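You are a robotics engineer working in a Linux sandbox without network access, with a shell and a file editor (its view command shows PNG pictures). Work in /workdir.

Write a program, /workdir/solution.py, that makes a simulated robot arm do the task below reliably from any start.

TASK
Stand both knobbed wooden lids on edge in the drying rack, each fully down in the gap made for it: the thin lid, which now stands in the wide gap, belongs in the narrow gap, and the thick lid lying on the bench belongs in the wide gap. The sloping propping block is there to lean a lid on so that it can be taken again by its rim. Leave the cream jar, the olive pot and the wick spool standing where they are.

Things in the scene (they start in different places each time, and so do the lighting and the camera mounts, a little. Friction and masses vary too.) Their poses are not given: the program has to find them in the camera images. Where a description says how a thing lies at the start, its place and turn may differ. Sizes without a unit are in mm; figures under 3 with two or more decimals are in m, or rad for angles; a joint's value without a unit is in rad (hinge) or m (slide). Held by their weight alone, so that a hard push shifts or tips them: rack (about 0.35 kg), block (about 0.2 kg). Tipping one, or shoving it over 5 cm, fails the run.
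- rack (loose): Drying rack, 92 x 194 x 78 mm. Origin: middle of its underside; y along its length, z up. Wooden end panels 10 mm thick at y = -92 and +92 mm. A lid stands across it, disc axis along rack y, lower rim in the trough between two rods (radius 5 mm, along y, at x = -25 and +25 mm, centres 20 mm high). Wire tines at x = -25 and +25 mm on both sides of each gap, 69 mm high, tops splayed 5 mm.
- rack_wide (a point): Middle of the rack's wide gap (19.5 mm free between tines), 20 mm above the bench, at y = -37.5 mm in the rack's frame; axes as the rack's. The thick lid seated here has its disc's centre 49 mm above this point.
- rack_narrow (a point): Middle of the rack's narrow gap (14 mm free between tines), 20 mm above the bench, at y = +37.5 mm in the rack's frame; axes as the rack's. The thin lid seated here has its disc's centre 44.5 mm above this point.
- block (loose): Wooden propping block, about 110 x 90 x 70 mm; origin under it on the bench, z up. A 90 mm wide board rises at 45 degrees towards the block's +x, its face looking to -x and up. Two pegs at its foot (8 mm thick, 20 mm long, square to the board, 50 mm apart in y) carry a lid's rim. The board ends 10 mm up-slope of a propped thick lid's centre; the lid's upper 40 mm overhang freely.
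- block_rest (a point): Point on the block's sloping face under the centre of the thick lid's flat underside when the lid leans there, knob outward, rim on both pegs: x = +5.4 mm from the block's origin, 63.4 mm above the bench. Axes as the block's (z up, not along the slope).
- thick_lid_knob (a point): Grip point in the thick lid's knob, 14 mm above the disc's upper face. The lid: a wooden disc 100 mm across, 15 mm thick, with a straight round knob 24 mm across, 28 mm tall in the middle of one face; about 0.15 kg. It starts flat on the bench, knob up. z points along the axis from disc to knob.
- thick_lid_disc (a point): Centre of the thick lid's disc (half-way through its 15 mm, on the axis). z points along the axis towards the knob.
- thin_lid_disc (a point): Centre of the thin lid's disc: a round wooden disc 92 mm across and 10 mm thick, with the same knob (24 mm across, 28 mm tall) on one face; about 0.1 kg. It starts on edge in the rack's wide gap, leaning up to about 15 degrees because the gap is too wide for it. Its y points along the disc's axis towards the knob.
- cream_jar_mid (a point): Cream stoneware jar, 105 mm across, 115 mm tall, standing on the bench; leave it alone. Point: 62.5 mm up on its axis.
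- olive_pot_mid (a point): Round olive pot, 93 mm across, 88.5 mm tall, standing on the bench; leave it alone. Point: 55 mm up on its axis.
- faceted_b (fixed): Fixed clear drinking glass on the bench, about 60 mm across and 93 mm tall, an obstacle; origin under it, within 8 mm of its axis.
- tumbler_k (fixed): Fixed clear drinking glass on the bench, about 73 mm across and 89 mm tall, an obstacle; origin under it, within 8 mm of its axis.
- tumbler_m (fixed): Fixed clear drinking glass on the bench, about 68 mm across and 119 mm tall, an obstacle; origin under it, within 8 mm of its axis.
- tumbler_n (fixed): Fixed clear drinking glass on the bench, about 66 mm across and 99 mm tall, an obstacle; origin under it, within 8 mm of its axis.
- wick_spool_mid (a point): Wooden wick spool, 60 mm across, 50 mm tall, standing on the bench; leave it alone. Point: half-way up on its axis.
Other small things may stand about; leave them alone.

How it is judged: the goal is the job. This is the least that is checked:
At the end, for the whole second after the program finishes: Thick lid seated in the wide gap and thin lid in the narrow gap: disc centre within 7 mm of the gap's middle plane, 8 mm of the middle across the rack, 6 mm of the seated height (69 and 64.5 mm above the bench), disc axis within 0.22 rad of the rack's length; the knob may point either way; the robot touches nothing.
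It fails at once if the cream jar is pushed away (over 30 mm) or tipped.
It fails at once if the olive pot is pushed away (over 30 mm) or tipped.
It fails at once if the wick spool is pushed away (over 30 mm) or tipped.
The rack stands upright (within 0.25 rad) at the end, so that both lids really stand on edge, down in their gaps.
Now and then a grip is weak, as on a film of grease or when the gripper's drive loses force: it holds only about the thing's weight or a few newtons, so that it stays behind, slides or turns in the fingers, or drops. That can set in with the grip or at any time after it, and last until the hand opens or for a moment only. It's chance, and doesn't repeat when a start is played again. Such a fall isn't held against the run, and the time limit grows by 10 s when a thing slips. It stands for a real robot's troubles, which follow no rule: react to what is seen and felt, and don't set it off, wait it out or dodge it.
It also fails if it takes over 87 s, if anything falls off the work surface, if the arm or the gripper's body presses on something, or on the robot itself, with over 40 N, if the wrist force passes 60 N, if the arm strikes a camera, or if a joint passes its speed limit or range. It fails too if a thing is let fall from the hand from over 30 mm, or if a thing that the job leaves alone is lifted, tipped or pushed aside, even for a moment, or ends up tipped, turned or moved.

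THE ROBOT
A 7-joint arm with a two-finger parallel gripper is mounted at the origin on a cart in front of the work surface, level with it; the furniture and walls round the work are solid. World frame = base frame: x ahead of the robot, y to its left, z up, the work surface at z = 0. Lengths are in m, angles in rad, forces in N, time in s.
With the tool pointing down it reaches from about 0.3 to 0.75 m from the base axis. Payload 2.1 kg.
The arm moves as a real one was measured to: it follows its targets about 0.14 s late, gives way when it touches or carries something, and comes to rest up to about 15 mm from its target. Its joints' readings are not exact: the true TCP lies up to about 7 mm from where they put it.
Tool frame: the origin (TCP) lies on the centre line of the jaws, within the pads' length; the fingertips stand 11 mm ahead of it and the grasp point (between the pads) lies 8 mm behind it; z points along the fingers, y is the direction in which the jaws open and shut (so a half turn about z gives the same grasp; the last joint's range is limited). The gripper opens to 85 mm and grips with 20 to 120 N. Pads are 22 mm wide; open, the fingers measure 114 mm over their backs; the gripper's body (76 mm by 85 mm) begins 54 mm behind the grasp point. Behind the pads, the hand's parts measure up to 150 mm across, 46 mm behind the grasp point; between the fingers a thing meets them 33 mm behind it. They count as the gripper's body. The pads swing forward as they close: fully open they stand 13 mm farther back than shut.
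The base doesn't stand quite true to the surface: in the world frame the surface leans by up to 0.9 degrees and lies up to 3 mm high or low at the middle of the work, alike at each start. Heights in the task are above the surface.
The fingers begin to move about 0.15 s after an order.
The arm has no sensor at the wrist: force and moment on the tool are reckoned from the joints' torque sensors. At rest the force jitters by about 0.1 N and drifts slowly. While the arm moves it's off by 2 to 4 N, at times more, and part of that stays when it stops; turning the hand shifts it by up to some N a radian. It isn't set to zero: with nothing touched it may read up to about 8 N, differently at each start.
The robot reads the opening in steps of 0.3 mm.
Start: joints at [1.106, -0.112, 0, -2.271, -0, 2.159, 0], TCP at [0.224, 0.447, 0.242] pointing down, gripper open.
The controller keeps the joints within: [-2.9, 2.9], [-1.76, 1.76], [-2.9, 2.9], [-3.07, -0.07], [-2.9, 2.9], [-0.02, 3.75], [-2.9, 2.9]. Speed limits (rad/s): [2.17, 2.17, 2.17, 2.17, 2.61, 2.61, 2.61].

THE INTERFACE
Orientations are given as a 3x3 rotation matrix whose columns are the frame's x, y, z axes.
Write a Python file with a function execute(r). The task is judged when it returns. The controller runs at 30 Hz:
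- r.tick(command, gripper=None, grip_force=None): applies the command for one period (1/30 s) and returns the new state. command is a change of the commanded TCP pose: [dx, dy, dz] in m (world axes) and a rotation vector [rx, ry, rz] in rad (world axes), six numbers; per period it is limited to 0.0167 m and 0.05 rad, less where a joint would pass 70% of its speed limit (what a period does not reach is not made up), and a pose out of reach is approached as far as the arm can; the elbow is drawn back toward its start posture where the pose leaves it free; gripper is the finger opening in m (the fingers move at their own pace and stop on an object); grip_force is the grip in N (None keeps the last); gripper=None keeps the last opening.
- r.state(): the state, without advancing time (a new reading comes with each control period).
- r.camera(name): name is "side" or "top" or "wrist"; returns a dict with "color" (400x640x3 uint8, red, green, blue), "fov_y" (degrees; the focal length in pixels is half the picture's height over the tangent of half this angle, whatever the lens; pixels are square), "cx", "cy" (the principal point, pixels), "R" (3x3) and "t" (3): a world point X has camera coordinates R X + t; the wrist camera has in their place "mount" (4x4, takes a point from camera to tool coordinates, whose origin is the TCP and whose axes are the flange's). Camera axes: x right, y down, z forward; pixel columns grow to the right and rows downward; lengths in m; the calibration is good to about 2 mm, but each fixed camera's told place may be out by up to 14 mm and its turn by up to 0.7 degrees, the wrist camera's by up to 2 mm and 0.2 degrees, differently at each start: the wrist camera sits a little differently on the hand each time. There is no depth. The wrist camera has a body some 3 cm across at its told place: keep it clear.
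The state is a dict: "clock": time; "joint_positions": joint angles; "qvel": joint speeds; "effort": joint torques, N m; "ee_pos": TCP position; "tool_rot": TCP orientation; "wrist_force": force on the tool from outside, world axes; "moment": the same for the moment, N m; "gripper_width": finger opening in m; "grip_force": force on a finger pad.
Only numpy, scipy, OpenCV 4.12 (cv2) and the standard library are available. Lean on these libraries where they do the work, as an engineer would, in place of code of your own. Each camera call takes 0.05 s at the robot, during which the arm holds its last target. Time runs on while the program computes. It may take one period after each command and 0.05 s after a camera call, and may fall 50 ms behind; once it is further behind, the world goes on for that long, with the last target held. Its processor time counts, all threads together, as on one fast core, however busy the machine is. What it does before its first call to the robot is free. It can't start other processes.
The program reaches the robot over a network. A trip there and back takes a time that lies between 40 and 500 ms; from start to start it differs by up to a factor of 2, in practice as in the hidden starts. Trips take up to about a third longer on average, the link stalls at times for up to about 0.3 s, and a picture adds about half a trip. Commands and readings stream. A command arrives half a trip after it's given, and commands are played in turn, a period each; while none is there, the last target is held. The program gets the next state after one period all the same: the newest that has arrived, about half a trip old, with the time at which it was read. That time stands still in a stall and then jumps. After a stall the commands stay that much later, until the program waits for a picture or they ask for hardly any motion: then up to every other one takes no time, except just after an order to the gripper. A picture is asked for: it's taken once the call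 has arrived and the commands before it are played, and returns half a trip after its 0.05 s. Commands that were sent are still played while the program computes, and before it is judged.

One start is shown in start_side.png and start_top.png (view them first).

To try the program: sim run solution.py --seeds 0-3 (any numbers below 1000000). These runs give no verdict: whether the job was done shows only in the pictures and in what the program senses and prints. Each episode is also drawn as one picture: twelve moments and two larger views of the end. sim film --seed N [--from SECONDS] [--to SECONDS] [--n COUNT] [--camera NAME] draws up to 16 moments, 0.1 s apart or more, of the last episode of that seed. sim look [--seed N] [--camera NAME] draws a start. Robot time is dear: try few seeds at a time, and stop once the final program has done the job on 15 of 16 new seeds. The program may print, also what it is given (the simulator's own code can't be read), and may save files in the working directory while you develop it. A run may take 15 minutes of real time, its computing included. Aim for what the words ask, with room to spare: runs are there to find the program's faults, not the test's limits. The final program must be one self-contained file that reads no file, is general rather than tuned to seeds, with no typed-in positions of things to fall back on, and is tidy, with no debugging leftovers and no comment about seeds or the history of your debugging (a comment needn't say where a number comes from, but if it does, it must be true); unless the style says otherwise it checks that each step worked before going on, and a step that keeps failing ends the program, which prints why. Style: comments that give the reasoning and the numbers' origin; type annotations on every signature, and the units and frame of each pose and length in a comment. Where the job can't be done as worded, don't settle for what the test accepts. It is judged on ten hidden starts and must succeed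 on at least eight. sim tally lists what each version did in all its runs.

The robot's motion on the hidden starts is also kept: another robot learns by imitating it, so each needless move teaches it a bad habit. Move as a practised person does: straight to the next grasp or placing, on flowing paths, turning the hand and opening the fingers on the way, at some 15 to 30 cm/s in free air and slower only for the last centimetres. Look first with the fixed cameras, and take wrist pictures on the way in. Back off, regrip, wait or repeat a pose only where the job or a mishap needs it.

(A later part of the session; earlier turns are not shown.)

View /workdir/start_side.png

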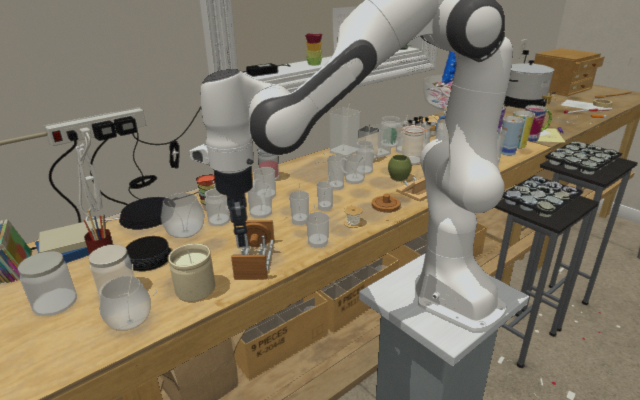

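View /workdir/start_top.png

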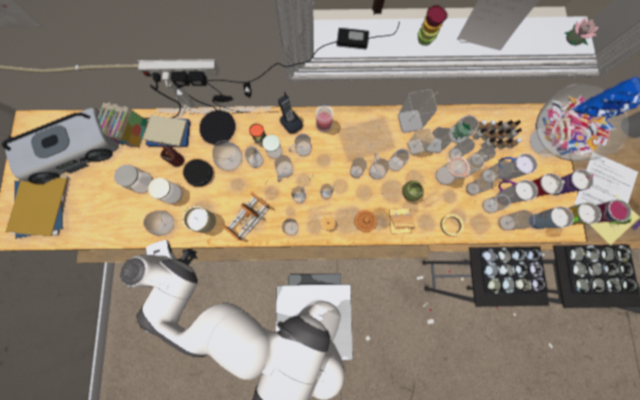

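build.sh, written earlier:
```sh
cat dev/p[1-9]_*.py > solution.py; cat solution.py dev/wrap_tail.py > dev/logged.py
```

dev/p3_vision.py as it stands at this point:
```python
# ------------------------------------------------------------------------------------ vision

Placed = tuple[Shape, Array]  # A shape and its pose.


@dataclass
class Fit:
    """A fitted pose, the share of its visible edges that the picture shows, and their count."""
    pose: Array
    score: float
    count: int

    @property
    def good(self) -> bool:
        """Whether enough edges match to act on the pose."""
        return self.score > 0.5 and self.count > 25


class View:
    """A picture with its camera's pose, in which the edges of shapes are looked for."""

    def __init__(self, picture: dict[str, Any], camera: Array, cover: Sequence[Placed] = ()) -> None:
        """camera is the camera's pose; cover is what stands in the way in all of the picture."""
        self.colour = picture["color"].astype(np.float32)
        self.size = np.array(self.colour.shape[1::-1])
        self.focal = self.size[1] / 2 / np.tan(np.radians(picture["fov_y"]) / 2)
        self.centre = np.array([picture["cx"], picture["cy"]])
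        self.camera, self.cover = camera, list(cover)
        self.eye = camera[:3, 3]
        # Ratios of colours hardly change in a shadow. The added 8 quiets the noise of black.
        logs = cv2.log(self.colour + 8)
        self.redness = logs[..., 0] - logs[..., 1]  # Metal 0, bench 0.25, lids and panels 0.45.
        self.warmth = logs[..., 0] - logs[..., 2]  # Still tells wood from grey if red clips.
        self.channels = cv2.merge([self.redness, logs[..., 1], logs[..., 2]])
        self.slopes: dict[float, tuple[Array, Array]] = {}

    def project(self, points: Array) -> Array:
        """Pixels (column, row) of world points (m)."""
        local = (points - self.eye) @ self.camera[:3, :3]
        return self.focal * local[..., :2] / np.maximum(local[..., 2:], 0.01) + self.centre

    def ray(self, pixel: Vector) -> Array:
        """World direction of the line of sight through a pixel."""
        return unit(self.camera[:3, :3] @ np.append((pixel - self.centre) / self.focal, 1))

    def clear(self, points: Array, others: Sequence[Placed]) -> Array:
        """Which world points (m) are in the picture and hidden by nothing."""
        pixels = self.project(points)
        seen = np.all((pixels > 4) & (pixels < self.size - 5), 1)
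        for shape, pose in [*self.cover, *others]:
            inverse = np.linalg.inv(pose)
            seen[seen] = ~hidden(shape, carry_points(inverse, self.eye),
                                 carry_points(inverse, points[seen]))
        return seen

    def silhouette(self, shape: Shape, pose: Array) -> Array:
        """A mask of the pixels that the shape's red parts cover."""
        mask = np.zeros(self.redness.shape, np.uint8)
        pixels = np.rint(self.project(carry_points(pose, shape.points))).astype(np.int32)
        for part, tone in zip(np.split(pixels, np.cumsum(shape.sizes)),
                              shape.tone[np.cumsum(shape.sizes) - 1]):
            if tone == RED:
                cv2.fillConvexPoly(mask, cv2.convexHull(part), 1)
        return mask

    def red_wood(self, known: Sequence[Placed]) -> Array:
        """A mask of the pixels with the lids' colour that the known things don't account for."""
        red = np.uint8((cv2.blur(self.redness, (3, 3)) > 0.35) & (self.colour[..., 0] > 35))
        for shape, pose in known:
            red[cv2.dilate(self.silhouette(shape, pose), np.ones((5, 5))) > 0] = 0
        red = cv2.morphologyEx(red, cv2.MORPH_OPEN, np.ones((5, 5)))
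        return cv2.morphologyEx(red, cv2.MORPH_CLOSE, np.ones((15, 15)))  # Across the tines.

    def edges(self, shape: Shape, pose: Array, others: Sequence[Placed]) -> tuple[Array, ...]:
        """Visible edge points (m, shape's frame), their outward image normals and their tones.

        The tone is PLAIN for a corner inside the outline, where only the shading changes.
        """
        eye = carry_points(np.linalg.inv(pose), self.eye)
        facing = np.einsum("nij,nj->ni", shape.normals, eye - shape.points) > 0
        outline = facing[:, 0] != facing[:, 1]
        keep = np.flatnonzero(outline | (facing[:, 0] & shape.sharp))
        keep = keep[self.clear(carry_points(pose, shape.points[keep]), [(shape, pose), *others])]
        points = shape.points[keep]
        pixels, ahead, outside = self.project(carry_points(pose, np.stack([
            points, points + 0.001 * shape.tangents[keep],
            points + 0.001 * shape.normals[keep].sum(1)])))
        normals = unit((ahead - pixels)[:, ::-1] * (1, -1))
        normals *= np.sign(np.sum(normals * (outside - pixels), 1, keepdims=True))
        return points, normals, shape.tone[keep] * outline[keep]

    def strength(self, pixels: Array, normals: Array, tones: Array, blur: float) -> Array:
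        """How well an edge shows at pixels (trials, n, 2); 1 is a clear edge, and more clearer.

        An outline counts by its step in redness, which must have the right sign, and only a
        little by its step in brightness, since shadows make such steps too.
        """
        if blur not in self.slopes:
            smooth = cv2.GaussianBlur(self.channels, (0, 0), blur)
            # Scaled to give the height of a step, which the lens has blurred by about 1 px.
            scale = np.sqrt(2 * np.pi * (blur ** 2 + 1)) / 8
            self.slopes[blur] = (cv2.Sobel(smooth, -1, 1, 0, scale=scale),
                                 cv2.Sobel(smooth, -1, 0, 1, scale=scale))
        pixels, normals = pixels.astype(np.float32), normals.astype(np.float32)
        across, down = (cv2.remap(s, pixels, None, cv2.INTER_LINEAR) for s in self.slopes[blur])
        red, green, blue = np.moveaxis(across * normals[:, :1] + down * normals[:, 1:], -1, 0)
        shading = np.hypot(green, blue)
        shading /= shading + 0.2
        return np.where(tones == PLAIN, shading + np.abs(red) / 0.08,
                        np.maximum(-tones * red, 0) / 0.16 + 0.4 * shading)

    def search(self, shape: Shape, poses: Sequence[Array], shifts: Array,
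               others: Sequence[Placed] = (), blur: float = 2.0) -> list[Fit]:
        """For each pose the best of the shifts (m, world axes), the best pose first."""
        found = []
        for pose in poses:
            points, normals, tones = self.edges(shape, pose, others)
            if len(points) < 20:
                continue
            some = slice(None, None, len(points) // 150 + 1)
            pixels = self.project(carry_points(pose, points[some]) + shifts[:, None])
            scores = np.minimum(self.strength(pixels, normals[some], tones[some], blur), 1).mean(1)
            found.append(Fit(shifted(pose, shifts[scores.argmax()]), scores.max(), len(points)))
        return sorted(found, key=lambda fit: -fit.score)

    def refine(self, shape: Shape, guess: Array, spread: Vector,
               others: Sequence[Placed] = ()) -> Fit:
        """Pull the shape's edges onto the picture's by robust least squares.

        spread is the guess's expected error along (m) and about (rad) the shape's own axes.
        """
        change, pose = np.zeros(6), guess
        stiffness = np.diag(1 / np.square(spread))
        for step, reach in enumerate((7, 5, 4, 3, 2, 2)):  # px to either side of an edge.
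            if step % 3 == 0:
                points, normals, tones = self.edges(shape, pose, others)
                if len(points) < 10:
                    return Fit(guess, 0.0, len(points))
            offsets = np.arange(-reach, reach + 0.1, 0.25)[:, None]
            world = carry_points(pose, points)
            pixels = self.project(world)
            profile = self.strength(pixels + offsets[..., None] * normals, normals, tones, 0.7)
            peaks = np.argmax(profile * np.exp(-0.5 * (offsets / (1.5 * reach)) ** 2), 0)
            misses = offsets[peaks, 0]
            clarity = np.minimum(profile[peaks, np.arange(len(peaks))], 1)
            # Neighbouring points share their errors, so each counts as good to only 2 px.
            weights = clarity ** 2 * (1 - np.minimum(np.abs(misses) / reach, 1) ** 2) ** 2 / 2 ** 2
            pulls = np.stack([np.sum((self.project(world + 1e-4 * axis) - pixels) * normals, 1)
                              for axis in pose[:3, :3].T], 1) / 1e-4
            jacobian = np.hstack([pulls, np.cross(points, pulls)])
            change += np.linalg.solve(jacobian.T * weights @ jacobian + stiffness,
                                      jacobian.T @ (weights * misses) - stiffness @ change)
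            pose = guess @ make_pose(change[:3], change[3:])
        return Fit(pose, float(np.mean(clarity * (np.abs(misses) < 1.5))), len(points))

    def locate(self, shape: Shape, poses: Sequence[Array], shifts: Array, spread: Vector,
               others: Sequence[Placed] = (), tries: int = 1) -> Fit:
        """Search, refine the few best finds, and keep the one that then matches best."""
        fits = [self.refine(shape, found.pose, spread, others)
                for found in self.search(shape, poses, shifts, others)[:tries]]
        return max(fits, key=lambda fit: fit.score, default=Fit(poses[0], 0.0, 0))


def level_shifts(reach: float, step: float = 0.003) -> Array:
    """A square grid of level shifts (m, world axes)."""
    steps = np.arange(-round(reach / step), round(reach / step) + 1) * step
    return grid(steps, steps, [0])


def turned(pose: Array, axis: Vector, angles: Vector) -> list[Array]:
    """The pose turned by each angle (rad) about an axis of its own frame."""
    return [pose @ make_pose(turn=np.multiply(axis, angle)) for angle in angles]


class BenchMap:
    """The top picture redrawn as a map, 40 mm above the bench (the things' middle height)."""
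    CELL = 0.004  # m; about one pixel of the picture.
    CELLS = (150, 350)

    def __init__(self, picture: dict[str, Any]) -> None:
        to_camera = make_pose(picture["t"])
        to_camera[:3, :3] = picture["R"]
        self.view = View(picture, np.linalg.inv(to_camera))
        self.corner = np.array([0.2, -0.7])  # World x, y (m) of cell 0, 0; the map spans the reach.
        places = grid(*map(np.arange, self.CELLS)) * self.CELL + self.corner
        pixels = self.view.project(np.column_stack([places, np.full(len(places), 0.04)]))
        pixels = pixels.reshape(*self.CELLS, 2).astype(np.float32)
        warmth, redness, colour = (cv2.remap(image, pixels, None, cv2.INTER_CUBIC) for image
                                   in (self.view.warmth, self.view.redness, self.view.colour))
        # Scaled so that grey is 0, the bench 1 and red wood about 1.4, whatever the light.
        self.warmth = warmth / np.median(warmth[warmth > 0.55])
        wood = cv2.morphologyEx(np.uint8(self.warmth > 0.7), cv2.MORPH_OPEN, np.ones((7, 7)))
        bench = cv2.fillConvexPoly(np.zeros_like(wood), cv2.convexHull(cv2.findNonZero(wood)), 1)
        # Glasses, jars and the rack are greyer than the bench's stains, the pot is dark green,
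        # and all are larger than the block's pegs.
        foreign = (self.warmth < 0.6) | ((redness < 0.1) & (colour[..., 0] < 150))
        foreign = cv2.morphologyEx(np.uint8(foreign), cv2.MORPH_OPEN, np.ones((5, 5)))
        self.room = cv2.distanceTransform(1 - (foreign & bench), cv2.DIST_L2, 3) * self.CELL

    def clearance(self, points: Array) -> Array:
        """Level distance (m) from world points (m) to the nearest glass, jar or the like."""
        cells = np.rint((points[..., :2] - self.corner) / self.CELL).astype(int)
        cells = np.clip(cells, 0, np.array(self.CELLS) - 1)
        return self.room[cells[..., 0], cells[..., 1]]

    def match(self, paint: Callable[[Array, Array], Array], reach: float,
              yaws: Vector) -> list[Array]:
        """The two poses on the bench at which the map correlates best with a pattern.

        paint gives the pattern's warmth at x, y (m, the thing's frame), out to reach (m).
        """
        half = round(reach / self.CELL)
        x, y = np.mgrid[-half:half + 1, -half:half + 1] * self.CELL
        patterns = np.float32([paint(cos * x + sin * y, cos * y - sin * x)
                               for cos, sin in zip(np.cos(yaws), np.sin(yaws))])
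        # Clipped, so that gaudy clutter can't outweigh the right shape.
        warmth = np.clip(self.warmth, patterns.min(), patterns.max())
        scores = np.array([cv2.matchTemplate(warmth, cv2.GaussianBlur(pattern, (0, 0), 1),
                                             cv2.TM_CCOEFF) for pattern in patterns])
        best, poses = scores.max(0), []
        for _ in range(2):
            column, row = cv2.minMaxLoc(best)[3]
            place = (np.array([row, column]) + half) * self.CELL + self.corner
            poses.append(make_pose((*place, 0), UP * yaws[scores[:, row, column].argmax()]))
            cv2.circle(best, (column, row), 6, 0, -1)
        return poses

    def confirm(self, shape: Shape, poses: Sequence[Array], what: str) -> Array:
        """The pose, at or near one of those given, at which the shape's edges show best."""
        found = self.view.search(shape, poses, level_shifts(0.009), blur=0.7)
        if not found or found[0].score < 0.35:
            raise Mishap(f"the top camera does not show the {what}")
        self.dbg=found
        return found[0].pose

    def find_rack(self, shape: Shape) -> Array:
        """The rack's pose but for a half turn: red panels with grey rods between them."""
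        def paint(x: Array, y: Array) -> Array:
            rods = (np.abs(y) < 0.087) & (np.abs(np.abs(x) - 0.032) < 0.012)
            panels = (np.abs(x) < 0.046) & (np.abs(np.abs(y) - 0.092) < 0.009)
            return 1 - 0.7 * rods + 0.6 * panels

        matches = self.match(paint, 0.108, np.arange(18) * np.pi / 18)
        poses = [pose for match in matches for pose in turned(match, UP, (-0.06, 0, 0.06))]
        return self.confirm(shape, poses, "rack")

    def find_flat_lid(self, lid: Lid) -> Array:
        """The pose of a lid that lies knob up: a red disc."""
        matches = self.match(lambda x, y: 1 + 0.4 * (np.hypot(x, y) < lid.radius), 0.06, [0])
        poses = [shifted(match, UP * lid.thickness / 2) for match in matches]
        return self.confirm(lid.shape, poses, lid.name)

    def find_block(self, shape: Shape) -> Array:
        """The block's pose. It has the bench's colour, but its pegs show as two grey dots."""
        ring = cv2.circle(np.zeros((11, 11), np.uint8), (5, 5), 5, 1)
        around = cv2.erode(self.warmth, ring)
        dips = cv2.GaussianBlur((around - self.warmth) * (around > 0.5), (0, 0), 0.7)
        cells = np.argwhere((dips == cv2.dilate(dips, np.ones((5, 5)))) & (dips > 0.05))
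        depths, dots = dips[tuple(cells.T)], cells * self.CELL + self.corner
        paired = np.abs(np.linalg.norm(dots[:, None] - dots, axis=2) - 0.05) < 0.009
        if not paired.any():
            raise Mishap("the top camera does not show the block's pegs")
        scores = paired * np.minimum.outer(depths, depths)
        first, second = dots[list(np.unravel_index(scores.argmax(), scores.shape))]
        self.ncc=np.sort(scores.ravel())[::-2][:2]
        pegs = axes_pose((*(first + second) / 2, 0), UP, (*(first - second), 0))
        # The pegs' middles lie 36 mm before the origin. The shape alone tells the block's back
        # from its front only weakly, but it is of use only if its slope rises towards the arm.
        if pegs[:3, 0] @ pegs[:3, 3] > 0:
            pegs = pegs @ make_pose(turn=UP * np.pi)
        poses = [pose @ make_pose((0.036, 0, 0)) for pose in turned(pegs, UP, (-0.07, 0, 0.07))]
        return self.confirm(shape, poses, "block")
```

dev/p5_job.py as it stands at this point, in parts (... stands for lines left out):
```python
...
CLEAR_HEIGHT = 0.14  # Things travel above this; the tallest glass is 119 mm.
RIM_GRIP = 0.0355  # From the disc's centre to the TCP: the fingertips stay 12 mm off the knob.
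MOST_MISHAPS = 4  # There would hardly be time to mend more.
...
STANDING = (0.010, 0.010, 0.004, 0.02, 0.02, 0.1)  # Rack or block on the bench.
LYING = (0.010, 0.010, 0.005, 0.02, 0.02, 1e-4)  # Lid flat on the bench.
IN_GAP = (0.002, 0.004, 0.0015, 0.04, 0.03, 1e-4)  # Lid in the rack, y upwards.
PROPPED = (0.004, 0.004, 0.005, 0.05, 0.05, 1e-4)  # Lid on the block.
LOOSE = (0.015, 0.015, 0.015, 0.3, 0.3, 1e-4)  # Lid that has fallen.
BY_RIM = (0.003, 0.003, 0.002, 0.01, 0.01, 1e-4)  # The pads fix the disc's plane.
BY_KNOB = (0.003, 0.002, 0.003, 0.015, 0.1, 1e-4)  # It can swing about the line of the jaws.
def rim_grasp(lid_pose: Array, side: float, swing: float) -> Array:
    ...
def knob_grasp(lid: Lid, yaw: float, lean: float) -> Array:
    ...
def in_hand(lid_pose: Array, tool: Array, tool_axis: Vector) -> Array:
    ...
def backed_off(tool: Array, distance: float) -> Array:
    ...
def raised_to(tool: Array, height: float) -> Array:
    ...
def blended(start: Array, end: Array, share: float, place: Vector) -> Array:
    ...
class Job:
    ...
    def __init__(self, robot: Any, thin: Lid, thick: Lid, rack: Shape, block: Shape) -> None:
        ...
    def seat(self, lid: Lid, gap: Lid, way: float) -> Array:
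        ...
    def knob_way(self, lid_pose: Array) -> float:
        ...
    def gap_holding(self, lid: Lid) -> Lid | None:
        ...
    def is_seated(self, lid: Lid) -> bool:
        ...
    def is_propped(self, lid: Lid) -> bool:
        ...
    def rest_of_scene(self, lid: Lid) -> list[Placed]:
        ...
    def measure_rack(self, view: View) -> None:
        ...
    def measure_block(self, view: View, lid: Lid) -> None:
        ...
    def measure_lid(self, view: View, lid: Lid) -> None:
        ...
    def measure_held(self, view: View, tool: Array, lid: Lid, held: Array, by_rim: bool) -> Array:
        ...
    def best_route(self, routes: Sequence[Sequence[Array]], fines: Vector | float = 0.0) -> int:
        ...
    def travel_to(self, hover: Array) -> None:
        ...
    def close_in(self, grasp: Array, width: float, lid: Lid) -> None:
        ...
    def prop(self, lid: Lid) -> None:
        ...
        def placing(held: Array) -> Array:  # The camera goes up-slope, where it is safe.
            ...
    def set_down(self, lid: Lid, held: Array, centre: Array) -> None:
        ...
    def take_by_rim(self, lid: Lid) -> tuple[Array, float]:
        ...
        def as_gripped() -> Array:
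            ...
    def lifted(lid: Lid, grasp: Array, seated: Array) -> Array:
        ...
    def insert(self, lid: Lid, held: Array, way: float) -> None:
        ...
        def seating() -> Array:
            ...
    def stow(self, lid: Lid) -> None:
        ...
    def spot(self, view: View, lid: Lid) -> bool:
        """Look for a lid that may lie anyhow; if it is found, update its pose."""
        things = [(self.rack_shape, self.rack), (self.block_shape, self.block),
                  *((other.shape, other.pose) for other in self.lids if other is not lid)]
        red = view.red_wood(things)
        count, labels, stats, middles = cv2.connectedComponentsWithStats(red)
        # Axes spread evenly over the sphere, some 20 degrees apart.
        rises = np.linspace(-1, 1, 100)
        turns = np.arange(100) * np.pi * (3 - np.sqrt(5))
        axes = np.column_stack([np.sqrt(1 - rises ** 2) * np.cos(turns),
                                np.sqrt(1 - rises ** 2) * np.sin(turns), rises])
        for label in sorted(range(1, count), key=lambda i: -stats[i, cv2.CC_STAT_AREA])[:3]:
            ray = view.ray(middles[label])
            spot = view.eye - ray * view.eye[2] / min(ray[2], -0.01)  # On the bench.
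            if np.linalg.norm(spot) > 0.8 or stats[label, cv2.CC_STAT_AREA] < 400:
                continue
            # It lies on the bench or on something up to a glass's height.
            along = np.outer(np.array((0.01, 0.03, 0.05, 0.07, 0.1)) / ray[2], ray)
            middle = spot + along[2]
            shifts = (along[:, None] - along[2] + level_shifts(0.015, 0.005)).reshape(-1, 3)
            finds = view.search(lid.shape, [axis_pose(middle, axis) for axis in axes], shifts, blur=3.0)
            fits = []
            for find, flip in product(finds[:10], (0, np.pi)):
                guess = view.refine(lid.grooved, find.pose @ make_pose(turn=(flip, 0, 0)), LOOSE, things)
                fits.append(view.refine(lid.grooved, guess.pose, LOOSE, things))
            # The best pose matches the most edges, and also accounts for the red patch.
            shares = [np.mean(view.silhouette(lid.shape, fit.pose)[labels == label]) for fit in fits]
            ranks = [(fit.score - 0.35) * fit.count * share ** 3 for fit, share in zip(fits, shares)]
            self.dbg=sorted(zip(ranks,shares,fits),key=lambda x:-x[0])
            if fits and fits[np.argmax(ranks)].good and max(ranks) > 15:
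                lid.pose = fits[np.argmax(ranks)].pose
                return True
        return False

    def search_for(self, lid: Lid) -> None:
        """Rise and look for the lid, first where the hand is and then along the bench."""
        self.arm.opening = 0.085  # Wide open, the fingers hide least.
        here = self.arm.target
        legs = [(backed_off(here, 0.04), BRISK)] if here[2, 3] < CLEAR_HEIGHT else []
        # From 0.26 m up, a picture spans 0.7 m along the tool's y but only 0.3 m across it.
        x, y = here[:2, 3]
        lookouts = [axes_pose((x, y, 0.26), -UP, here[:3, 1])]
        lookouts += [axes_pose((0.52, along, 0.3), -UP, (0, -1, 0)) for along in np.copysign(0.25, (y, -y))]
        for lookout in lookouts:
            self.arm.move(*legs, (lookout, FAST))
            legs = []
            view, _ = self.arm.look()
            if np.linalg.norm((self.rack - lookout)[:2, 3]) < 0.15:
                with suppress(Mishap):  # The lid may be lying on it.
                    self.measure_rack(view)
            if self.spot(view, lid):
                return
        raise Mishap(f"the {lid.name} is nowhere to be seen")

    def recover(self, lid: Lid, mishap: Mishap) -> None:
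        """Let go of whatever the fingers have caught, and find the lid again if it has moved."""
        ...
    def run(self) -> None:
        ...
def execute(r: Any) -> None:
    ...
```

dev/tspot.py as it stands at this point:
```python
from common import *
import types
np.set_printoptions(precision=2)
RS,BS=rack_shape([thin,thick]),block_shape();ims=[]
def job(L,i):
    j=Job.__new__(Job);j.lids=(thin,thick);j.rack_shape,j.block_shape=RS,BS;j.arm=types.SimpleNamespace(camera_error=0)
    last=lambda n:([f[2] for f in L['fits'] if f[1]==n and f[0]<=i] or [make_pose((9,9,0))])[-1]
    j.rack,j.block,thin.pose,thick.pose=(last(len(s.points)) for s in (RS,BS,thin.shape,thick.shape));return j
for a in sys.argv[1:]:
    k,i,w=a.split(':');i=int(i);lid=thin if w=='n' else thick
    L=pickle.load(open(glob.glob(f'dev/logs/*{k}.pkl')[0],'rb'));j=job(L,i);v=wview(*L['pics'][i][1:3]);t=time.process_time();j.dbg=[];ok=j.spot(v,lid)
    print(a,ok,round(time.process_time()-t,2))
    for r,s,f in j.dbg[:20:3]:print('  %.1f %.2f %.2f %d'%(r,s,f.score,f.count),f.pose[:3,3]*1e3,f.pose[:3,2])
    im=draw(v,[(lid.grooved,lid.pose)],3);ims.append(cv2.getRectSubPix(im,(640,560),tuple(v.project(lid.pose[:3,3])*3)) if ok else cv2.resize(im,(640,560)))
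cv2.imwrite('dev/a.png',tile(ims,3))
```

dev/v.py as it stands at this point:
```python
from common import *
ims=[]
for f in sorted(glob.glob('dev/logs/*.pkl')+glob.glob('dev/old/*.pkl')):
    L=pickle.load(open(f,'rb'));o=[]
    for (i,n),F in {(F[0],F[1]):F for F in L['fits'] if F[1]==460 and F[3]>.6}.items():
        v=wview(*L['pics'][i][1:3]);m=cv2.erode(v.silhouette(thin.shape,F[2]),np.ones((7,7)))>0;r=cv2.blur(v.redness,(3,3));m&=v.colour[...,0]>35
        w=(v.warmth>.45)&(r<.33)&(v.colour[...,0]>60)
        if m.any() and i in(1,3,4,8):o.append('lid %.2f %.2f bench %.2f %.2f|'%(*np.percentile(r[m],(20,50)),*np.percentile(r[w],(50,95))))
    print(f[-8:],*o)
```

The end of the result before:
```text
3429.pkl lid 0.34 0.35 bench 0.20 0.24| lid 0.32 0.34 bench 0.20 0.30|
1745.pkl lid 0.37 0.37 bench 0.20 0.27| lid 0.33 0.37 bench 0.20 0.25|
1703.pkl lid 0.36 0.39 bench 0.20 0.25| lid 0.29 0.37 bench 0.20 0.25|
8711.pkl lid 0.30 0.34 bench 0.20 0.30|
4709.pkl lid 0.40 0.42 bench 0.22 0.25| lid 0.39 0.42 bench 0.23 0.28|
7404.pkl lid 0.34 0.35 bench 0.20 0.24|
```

```bash
cd /workdir; python3 - <<'EOF'
def sub(s,a,b):
    assert s.count(a)==1,(a,s.count(a)); return s.replace(a,b)
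s=open('dev/p3_vision.py').read()
s=sub(s,"(3, 3)) > 0.35)","(3, 3)) > 0.29)")
s=sub(s,"# Metal 0, bench 0.25, lids and panels 0.45.","# Metal 0, bench 0.2, lids and panels 0.3 to 0.45.")
open('dev/p3_vision.py','w').write(s)
s=open('dev/p5_job.py').read()
s=sub(s,"level_shifts(0.015, 0.005)","level_shifts(0.02, 0.005)")
open('dev/p5_job.py','w').write(s)
EOF
sh dev/build.sh; sed -i "s#glob.glob(f'dev/logs/\*{k}.pkl')#glob.glob(f'dev/*/*{k}.pkl')#; s/^for a in sys.argv\[1:\]:/for a in (sys.argv[1:] if __name__=='__main__' else []):/; s/^cv2.imwrite/if ims: cv2.imwrite/" dev/tspot.py
python3 - <<'EOF'
s=open('/workdir/dev/tspot.py').read()
s=s.replace("for s in (RS,BS,thin.shape,thick.shape));return j","""for s in (RS,BS,thin.shape,thick.shape));j.layout_is_rough=False
    if i<4: thick.pose=[f[2] for f in L['fits'] if f[1]==len(thick.shape.points)][0]
    return j""")
open('/workdir/dev/tspot.py','w').write(s)
EOF
cat > dev/v.py <<'EOF'
from tspot import *
np.set_printoptions(precision=1)
l0=View.locate;last=[]
def loc(s,*a,**k): last.append(l0(s,*a,**k));return last[-1]
View.locate=loc
def m(j,v,lid,gap):
    keep=lid.pose;lid.pose=j.seat(lid,gap,1)
    try: j.measure_lid(v,lid)
    except Mishap: pass
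    f=last[-1];Q=np.linalg.inv(j.rack)@f.pose;lid.pose=keep;return '%.2f/%d %s %.2f'%(f.score,f.count,Q[:3,3]*1e3,Q[2,2])
for f in sorted(glob.glob('dev/logs/*.pkl'))+glob.glob('dev/old/*4709.pkl'):
    L=pickle.load(open(f,'rb'));print(f);e=10 if '1703' in f else 8;V=lambda i:wview(*L['pics'][i][1:3])
    j=job(L,1);print(' p1 wide',m(j,V(1),thin,thick),' EMPTY',m(j,V(1),thin,thin)[:8],end='')
    j=job(L,3);print(' p3 narrow',m(j,V(3),thin,thin),' EMPTY',m(j,V(3),thin,thick)[:8],m(j,V(3),thick,thick)[:8])
    j=job(L,e);print(' end thin',m(j,V(e),thin,thin),' thick',m(j,V(e),thick,thick),end='')
    j=job(L,e-3);j.measure_block(V(e-3),thick);print(' block',j.block[:3,3]*1e3,'%.2f'%last[-1].score)
EOF
export OMP_NUM_THREADS=1; python3 dev/v.py; python3 dev/tspot.py 8711:9:n 8711:9:k 8711:1:n 1703:5:k 7404:4:k 3429:3:n | grep -A1 -E "True|False"
```

```text
dev/logs/21913429.pkl
 p1 wide 0.93/105 [ -0.4 -30.4  64.6] -0.27  EMPTY 0.25/116 p3 narrow 0.86/103 [-0.9 41.2 62.8] -0.11  EMPTY 0.31/124 0.22/124
 end thin 0.86/94 [-1.  42.  63.4] -0.10  thick 0.86/118 [ -1.3 -36.5  66.8] -0.01The wrist camera does not show the block; going by its earlier place.
 block [9000. 9000.    0.] 0.00
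dev/logs/21921745.pkl
 p1 wide 0.89/110 [  1.3 -31.4  61.9] -0.18  EMPTY 0.28/114 p3 narrow 0.87/116 [ 0.8 39.1 63.3] -0.02  EMPTY 0.28/84  0.35/74 
 end thin 0.89/107 [ 0.9 40.3 63.8] 0.02  thick 0.91/108 [  1.5 -37.5  65.5] -0.02The wrist camera does not show the block; going by its earlier place.
 block [9000. 9000.    0.] 0.00
dev/logs/21941703.pkl
 p1 wide 0.85/106 [  1.4 -31.1  61.5] -0.18  EMPTY 0.29/119 p3 narrow 0.86/115 [ 1.4 38.9 62.5] -0.01  EMPTY 0.28/121 0.24/119
 end thin 0.92/108 [ 1.  40.2 64. ] 0.02  thick 0.89/106 [  1.6 -37.3  65. ] -0.02The wrist camera does not show the block; going by its earlier place.
 block [9000. 9000.    0.] 0.00
dev/logs/21948711.pkl
 p1 wide 0.83/104 [ -1.  -30.6  62.5] -0.18  EMPTY 0.24/122 p3 narrow 0.75/107 [-0.7 40.7 62.6] -0.07  EMPTY 0.25/94  0.26/101
 end thin 0.61/94 [-0.4 41.3 63.7] -0.08  thick 0.82/107 [ -1.4 -39.   65.8] 0.01The wrist camera does not show the block; going by its earlier place.
 block [9000. 9000.    0.] 0.00
dev/old/21214709.pkl
 p1 wide 0.82/99 [ -0.5 -30.1  63.2] -0.31  EMPTY 0.28/105 p3 narrow 0.86/108 [-1.1 40.9 62.6] -0.08  EMPTY 0.23/95  0.20/96 
 end thin 0.89/103 [ 1.1 41.1 63. ] -0.08  thick 0.89/118 [  1.6 -40.4  66.4] 0.00The wrist camera does not show the block; going by its earlier place.
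 block [9000. 9000.    0.] 0.00
8711:9:n False 0.0
8711:9:k True 0.65
  52.2 1.00 0.82 112 [ 470.53 -408.36   68.75] [-0.49  0.87 -0.  ]
--
8711:1:n True 0.56
  45.9 1.00 0.80 101 [ 469.83 -404.58   59.7 ] [-0.48  0.86 -0.19]
--
1703:5:k True 0.59
  78.9 1.00 0.78 183 [443.89 -97.82   7.04] [-0.04  0.01  1.  ]
--
7404:4:k True 0.56
  42.0 1.00 0.58 183 [ 504.05 -158.66    5.31] [0.04 0.06 1.  ]
--
3429:3:n True 0.57
  48.8 1.00 0.82 103 [505.53 252.23  55.92] [ 0.49 -0.87 -0.11]
```

```bash
cd /workdir; python3 - <<'EOF'
def sub(s,a,b):
    assert s.count(a)==1,(a,s.count(a)); return s.replace(a,b)
s=open('dev/p5_job.py').read()
s=sub(s,'''            if np.linalg.norm((self.rack - lookout)[:2, 3]) < 0.15:
                with suppress(Mishap):  # The lid may be lying on it.
                    self.measure_rack(view)
''','''            if np.linalg.norm((self.rack - lookout)[:2, 3]) < 0.15:
                # In a gap it may blend with the panel behind it, so the gaps are tried first.
                taken = [self.gap_holding(other) for other in self.lids if other is not lid]
                for gap in (gap for gap in self.lids if gap not in taken):
                    lid.pose = self.seat(lid, gap, 1)
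                    with suppress(Mishap):
                        self.measure_lid(view, lid)
                        return
''')
open('dev/p5_job.py','w').write(s)
EOF
sh dev/build.sh; mv dev/logs/* dev/old/; sim run dev/logged.py --seeds 6-8 | grep -v "rack sc"; sim run dev/logged.py --seeds 49| grep -v "rack sc"
```

```text
seed 6: ran (31.91 s, 0.27 s of it while the program computed)
  peaks (forces smoothed over 0.04 s; joint_speed as a share of its limit): {'wrist_N': 5.81, 'joint_speed': 0.55}
  printed:
     4.34 thin lid sc 0.92/108 [1.4, -31.3, 61.2] [-0.0, 0.99, -0.15] 0.09s
     6.08 grip 8.5 71 err [0.8, 0.6, -1.0] [1.0, 3.0, 1.0]
     7.65 held sc 0.84/71 sc 0.84/71 [-2.1, 0.8, 35.7] d [-2.1, 0.8, 0.2] [-0.0, 0.0, 0.002] 0.03s
     9.31 release err [1.3, 0.1, 0.7] [1.0, 4.0, 0.0]
    10.41 thin lid sc 0.92/78 [1.0, 39.0, 65.5] [0.01, 1.0, -0.07] 0.04s
    11.82 thick lid sc 0.73/130 [485.4, -191.0, 9.6] [-0.01, 0.01, 1.0] 0.03s
    13.76 grip 21.9 69 err [2.7, 0.1, 1.4] [2.0, -0.0, -0.0]
    16.46 held sc 0.77/85 sc 0.77/86 [-5.0, -0.4, 23.6] d [0.0, -0.4, -0.3] [-0.012, -0.0, -0.002] 0.07s
    16.46 block sc 0.84/223 [523.2, 276.3, 0.2] [-1.4, 0.7, 166.0] 0.05s
    19.06 release err [-1.7, -1.0, -2.3] [1.0, -4.0, -1.0]
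    21.88 thick lid sc 0.90/85 [-3.6, -0.6, 0.9] [0.02, -0.01, 1.0] 0.02s
    23.25 grip 13.7 69 err [3.5, 1.2, -1.5] [-1.0, 2.0, 1.0]
    27.75 held sc 0.76/73 sc 0.75/73 [-6.3, 0.4, 38.1] d [-6.3, 0.4, 2.6] [0.0, -0.0, -0.003] 0.03s
    29.44 release err [1.1, 0.9, 1.0] [-1.0, 2.0, 1.0]
    30.53 thin lid sc 0.92/103 [0.9, 41.0, 62.7] [-0.01, 1.0, -0.03] 0.06s
    30.58 thick lid sc 0.90/111 [1.4, -37.0, 66.4] [-0.0, -1.0, 0.01] 0.05s
    Both lids are seated.
    dev/logs/22139030.pkl
seed 7: ran (30.74 s, 0.49 s of it while the program computed)
  peaks (forces smoothed over 0.04 s; joint_speed as a share of its limit): {'wrist_N': 7.11, 'joint_speed': 0.57}
  printed:
     1.85 thin lid sc 0.83/104 [-1.1, -30.9, 61.7] [0.01, 0.99, -0.16] 0.12s
     3.61 grip 8.5 70 err [1.3, -0.2, -1.4] [-2.0, 3.0, -3.0]
     5.22 held sc 0.70/65 sc 0.70/65 [-1.3, 1.5, 36.7] d [-1.3, 1.5, 1.2] [0.0, -0.0, -0.001] 0.04s
     6.93 release err [0.2, 0.2, -2.2] [-3.0, 1.0, -0.0]
     8.04 thin lid sc 0.82/105 [-1.4, 40.4, 62.2] [0.01, 1.0, -0.03] 0.04s
    10.68 thick lid sc 0.65/127 [453.8, -198.3, 7.9] [-0.01, -0.0, 1.0] 0.02s
    12.68 grip 21.9 69 err [1.6, 3.0, 1.4] [2.0, -1.0, -1.0]
    14.93 held sc 0.71/87 sc 0.70/87 [-4.8, 0.4, 22.7] d [0.3, 0.4, -1.2] [-0.006, 0.001, -0.001] 0.06s
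    14.93 block sc 0.83/161 [415.6, -372.6, -1.7] [2.0, 0.9, -171.3] 0.04s
    17.12 CONTACT
    17.46 release err [-0.4, 0.5, 0.2] [0.0, -0.0, 1.0]
    20.23 thick lid sc 0.75/103 [0.1, 4.0, 4.4] [0.0, -0.01, 1.0] 0.02s
    21.58 grip 14.0 68 err [2.5, 0.6, -1.0] [-0.0, 3.0, 2.0]
    26.45 held sc 0.70/78 sc 0.70/79 [-3.7, -0.7, 35.3] d [-3.7, -0.7, -0.2] [-0.001, 0.0, -0.011] 0.04s
    28.25 release err [0.7, 1.0, 0.1] [-4.0, 1.0, -1.0]
    29.37 thin lid sc 0.87/97 [-0.8, 41.4, 63.9] [0.01, 1.0, -0.05] 0.04s
    29.42 thick lid sc 0.82/117 [-1.3, -35.3, 66.7] [-0.01, -1.0, -0.02] 0.04s
    Both lids are seated.
    dev/logs/22135839.pkl
seed 8: ran (31.62 s, 0.57 s of it while the program computed)
  peaks (forces smoothed over 0.04 s; joint_speed as a share of its limit): {'wrist_N': 7.45, 'joint_speed': 0.49}
  printed:
     4.20 thin lid sc 0.89/106 [-1.2, -30.6, 62.4] [0.0, 0.98, -0.2] 0.13s
     5.97 grip 8.8 70 err [0.5, -0.4, -1.5] [3.0, 1.0, 1.0]
     7.55 held sc 0.77/64 sc 0.78/64 [-3.4, 2.3, 35.5] d [-3.4, 2.3, -0.0] [-0.002, -0.0, 0.002] 0.02s
     9.17 release err [0.3, -0.7, 0.5] [-1.0, 2.0, -3.0]
    10.32 thin lid sc 0.88/106 [-1.0, 41.1, 63.0] [0.01, 1.0, -0.07] 0.06s
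    11.78 thick lid sc 0.71/129 [513.6, -222.5, 8.2] [-0.01, 0.0, 1.0] 0.03s
    13.57 grip 21.9 69 err [2.0, 0.6, 1.3] [3.0, -0.0, 1.0]
    16.15 held sc 0.76/85 sc 0.73/84 [-5.0, -0.5, 22.5] d [0.0, -0.5, -1.5] [-0.015, -0.0, -0.003] 0.07s
    16.15 block sc 0.84/202 [389.8, 225.7, -4.5] [-1.5, 1.1, 171.9] 0.05s
    18.76 release err [-3.0, 0.7, -2.8] [-1.0, -3.0, 0.0]
    21.60 thick lid sc 0.86/97 [-6.6, 0.6, 3.5] [0.01, 0.0, 1.0] 0.02s
    23.00 grip 14.0 68 err [2.0, -0.9, -0.8] [-4.0, 0.0, -3.0]
    27.27 held sc 0.80/71 sc 0.81/69 [-3.6, 1.1, 32.7] d [-3.6, 1.1, -2.8] [-0.004, -0.0, -0.007] 0.04s
    29.09 release err [0.9, 0.2, 1.8] [0.0, 3.0, -0.0]
    30.25 thin lid sc 0.89/94 [-1.1, 41.8, 63.3] [0.01, 1.0, -0.08] 0.08s
    30.31 thick lid sc 0.89/106 [-2.1, -39.0, 64.4] [0.0, 1.0, 0.01] 0.07s
    Both lids are seated.
    dev/logs/22142292.pkl
seed 6 drawn, picture: /workdir/pics/film_11_6.png
seed 7 drawn, picture: /workdir/pics/film_11_7.png
seed 8 drawn, picture: /workdir/pics/film_11_8.png
3 run
seed 49: ran (30.67 s, 0.38 s of it while the program computed)
  peaks (forces smoothed over 0.04 s; joint_speed as a share of its limit): {'wrist_N': 6.39, 'joint_speed': 0.61}
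  printed:
     2.04 thin lid sc 0.78/110 [1.3, -31.4, 61.9] [0.0, 0.99, -0.16] 0.09s
     3.81 grip 8.5 71 err [1.1, -0.7, -0.9] [3.0, 4.0, 2.0]
     5.42 held sc 0.78/71 sc 0.78/71 [-1.5, 0.6, 36.9] d [-1.5, 0.6, 1.4] [-0.001, 0.0, -0.0] 0.08s
     7.11 release err [0.5, 1.5, 0.7] [-2.0, 1.0, 1.0]
     8.18 thin lid sc 0.87/112 [0.8, 39.3, 64.6] [0.0, 1.0, -0.09] 0.06s
    10.81 thick lid sc 0.68/129 [477.8, -186.8, 8.0] [-0.01, -0.0, 1.0] 0.02s
    12.61 grip 21.9 69 err [1.4, -0.5, 0.8] [-2.0, 2.0, -2.0]
    14.82 held sc 0.82/88 sc 0.82/88 [-8.0, -0.4, 22.8] d [-2.9, -0.4, -1.2] [-0.014, 0.001, -0.003] 0.07s
    14.88 block sc 0.79/170 [547.7, -424.9, 2.5] [1.1, 1.0, -146.9] 0.05s
    17.49 release err [-0.7, -1.0, -2.5] [2.0, -1.0, -0.0]
    20.23 thick lid sc 0.86/101 [-3.3, 1.6, 5.4] [0.0, 0.01, 1.0] 0.02s
    21.83 grip 14.0 68 err [-0.2, -0.3, -0.9] [4.0, 3.0, 5.0]
    26.31 held sc 0.74/76 sc 0.74/76 [-1.5, 0.4, 35.3] d [-1.5, 0.4, -0.2] [-0.004, 0.0, 0.004] 0.02s
    28.12 release err [0.6, 2.3, 0.6] [-3.0, 3.0, 3.0]
    29.28 thin lid sc 0.79/103 [1.1, 41.1, 63.2] [-0.0, 1.0, -0.07] 0.07s
    29.32 thick lid sc 0.80/118 [1.3, -39.0, 66.6] [0.0, 1.0, 0.0] 0.04s
    Both lids are seated.
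    dev/logs/22212847.pkl
seed 49 drawn, picture: /workdir/pics/film_12_49.png
1 run
```

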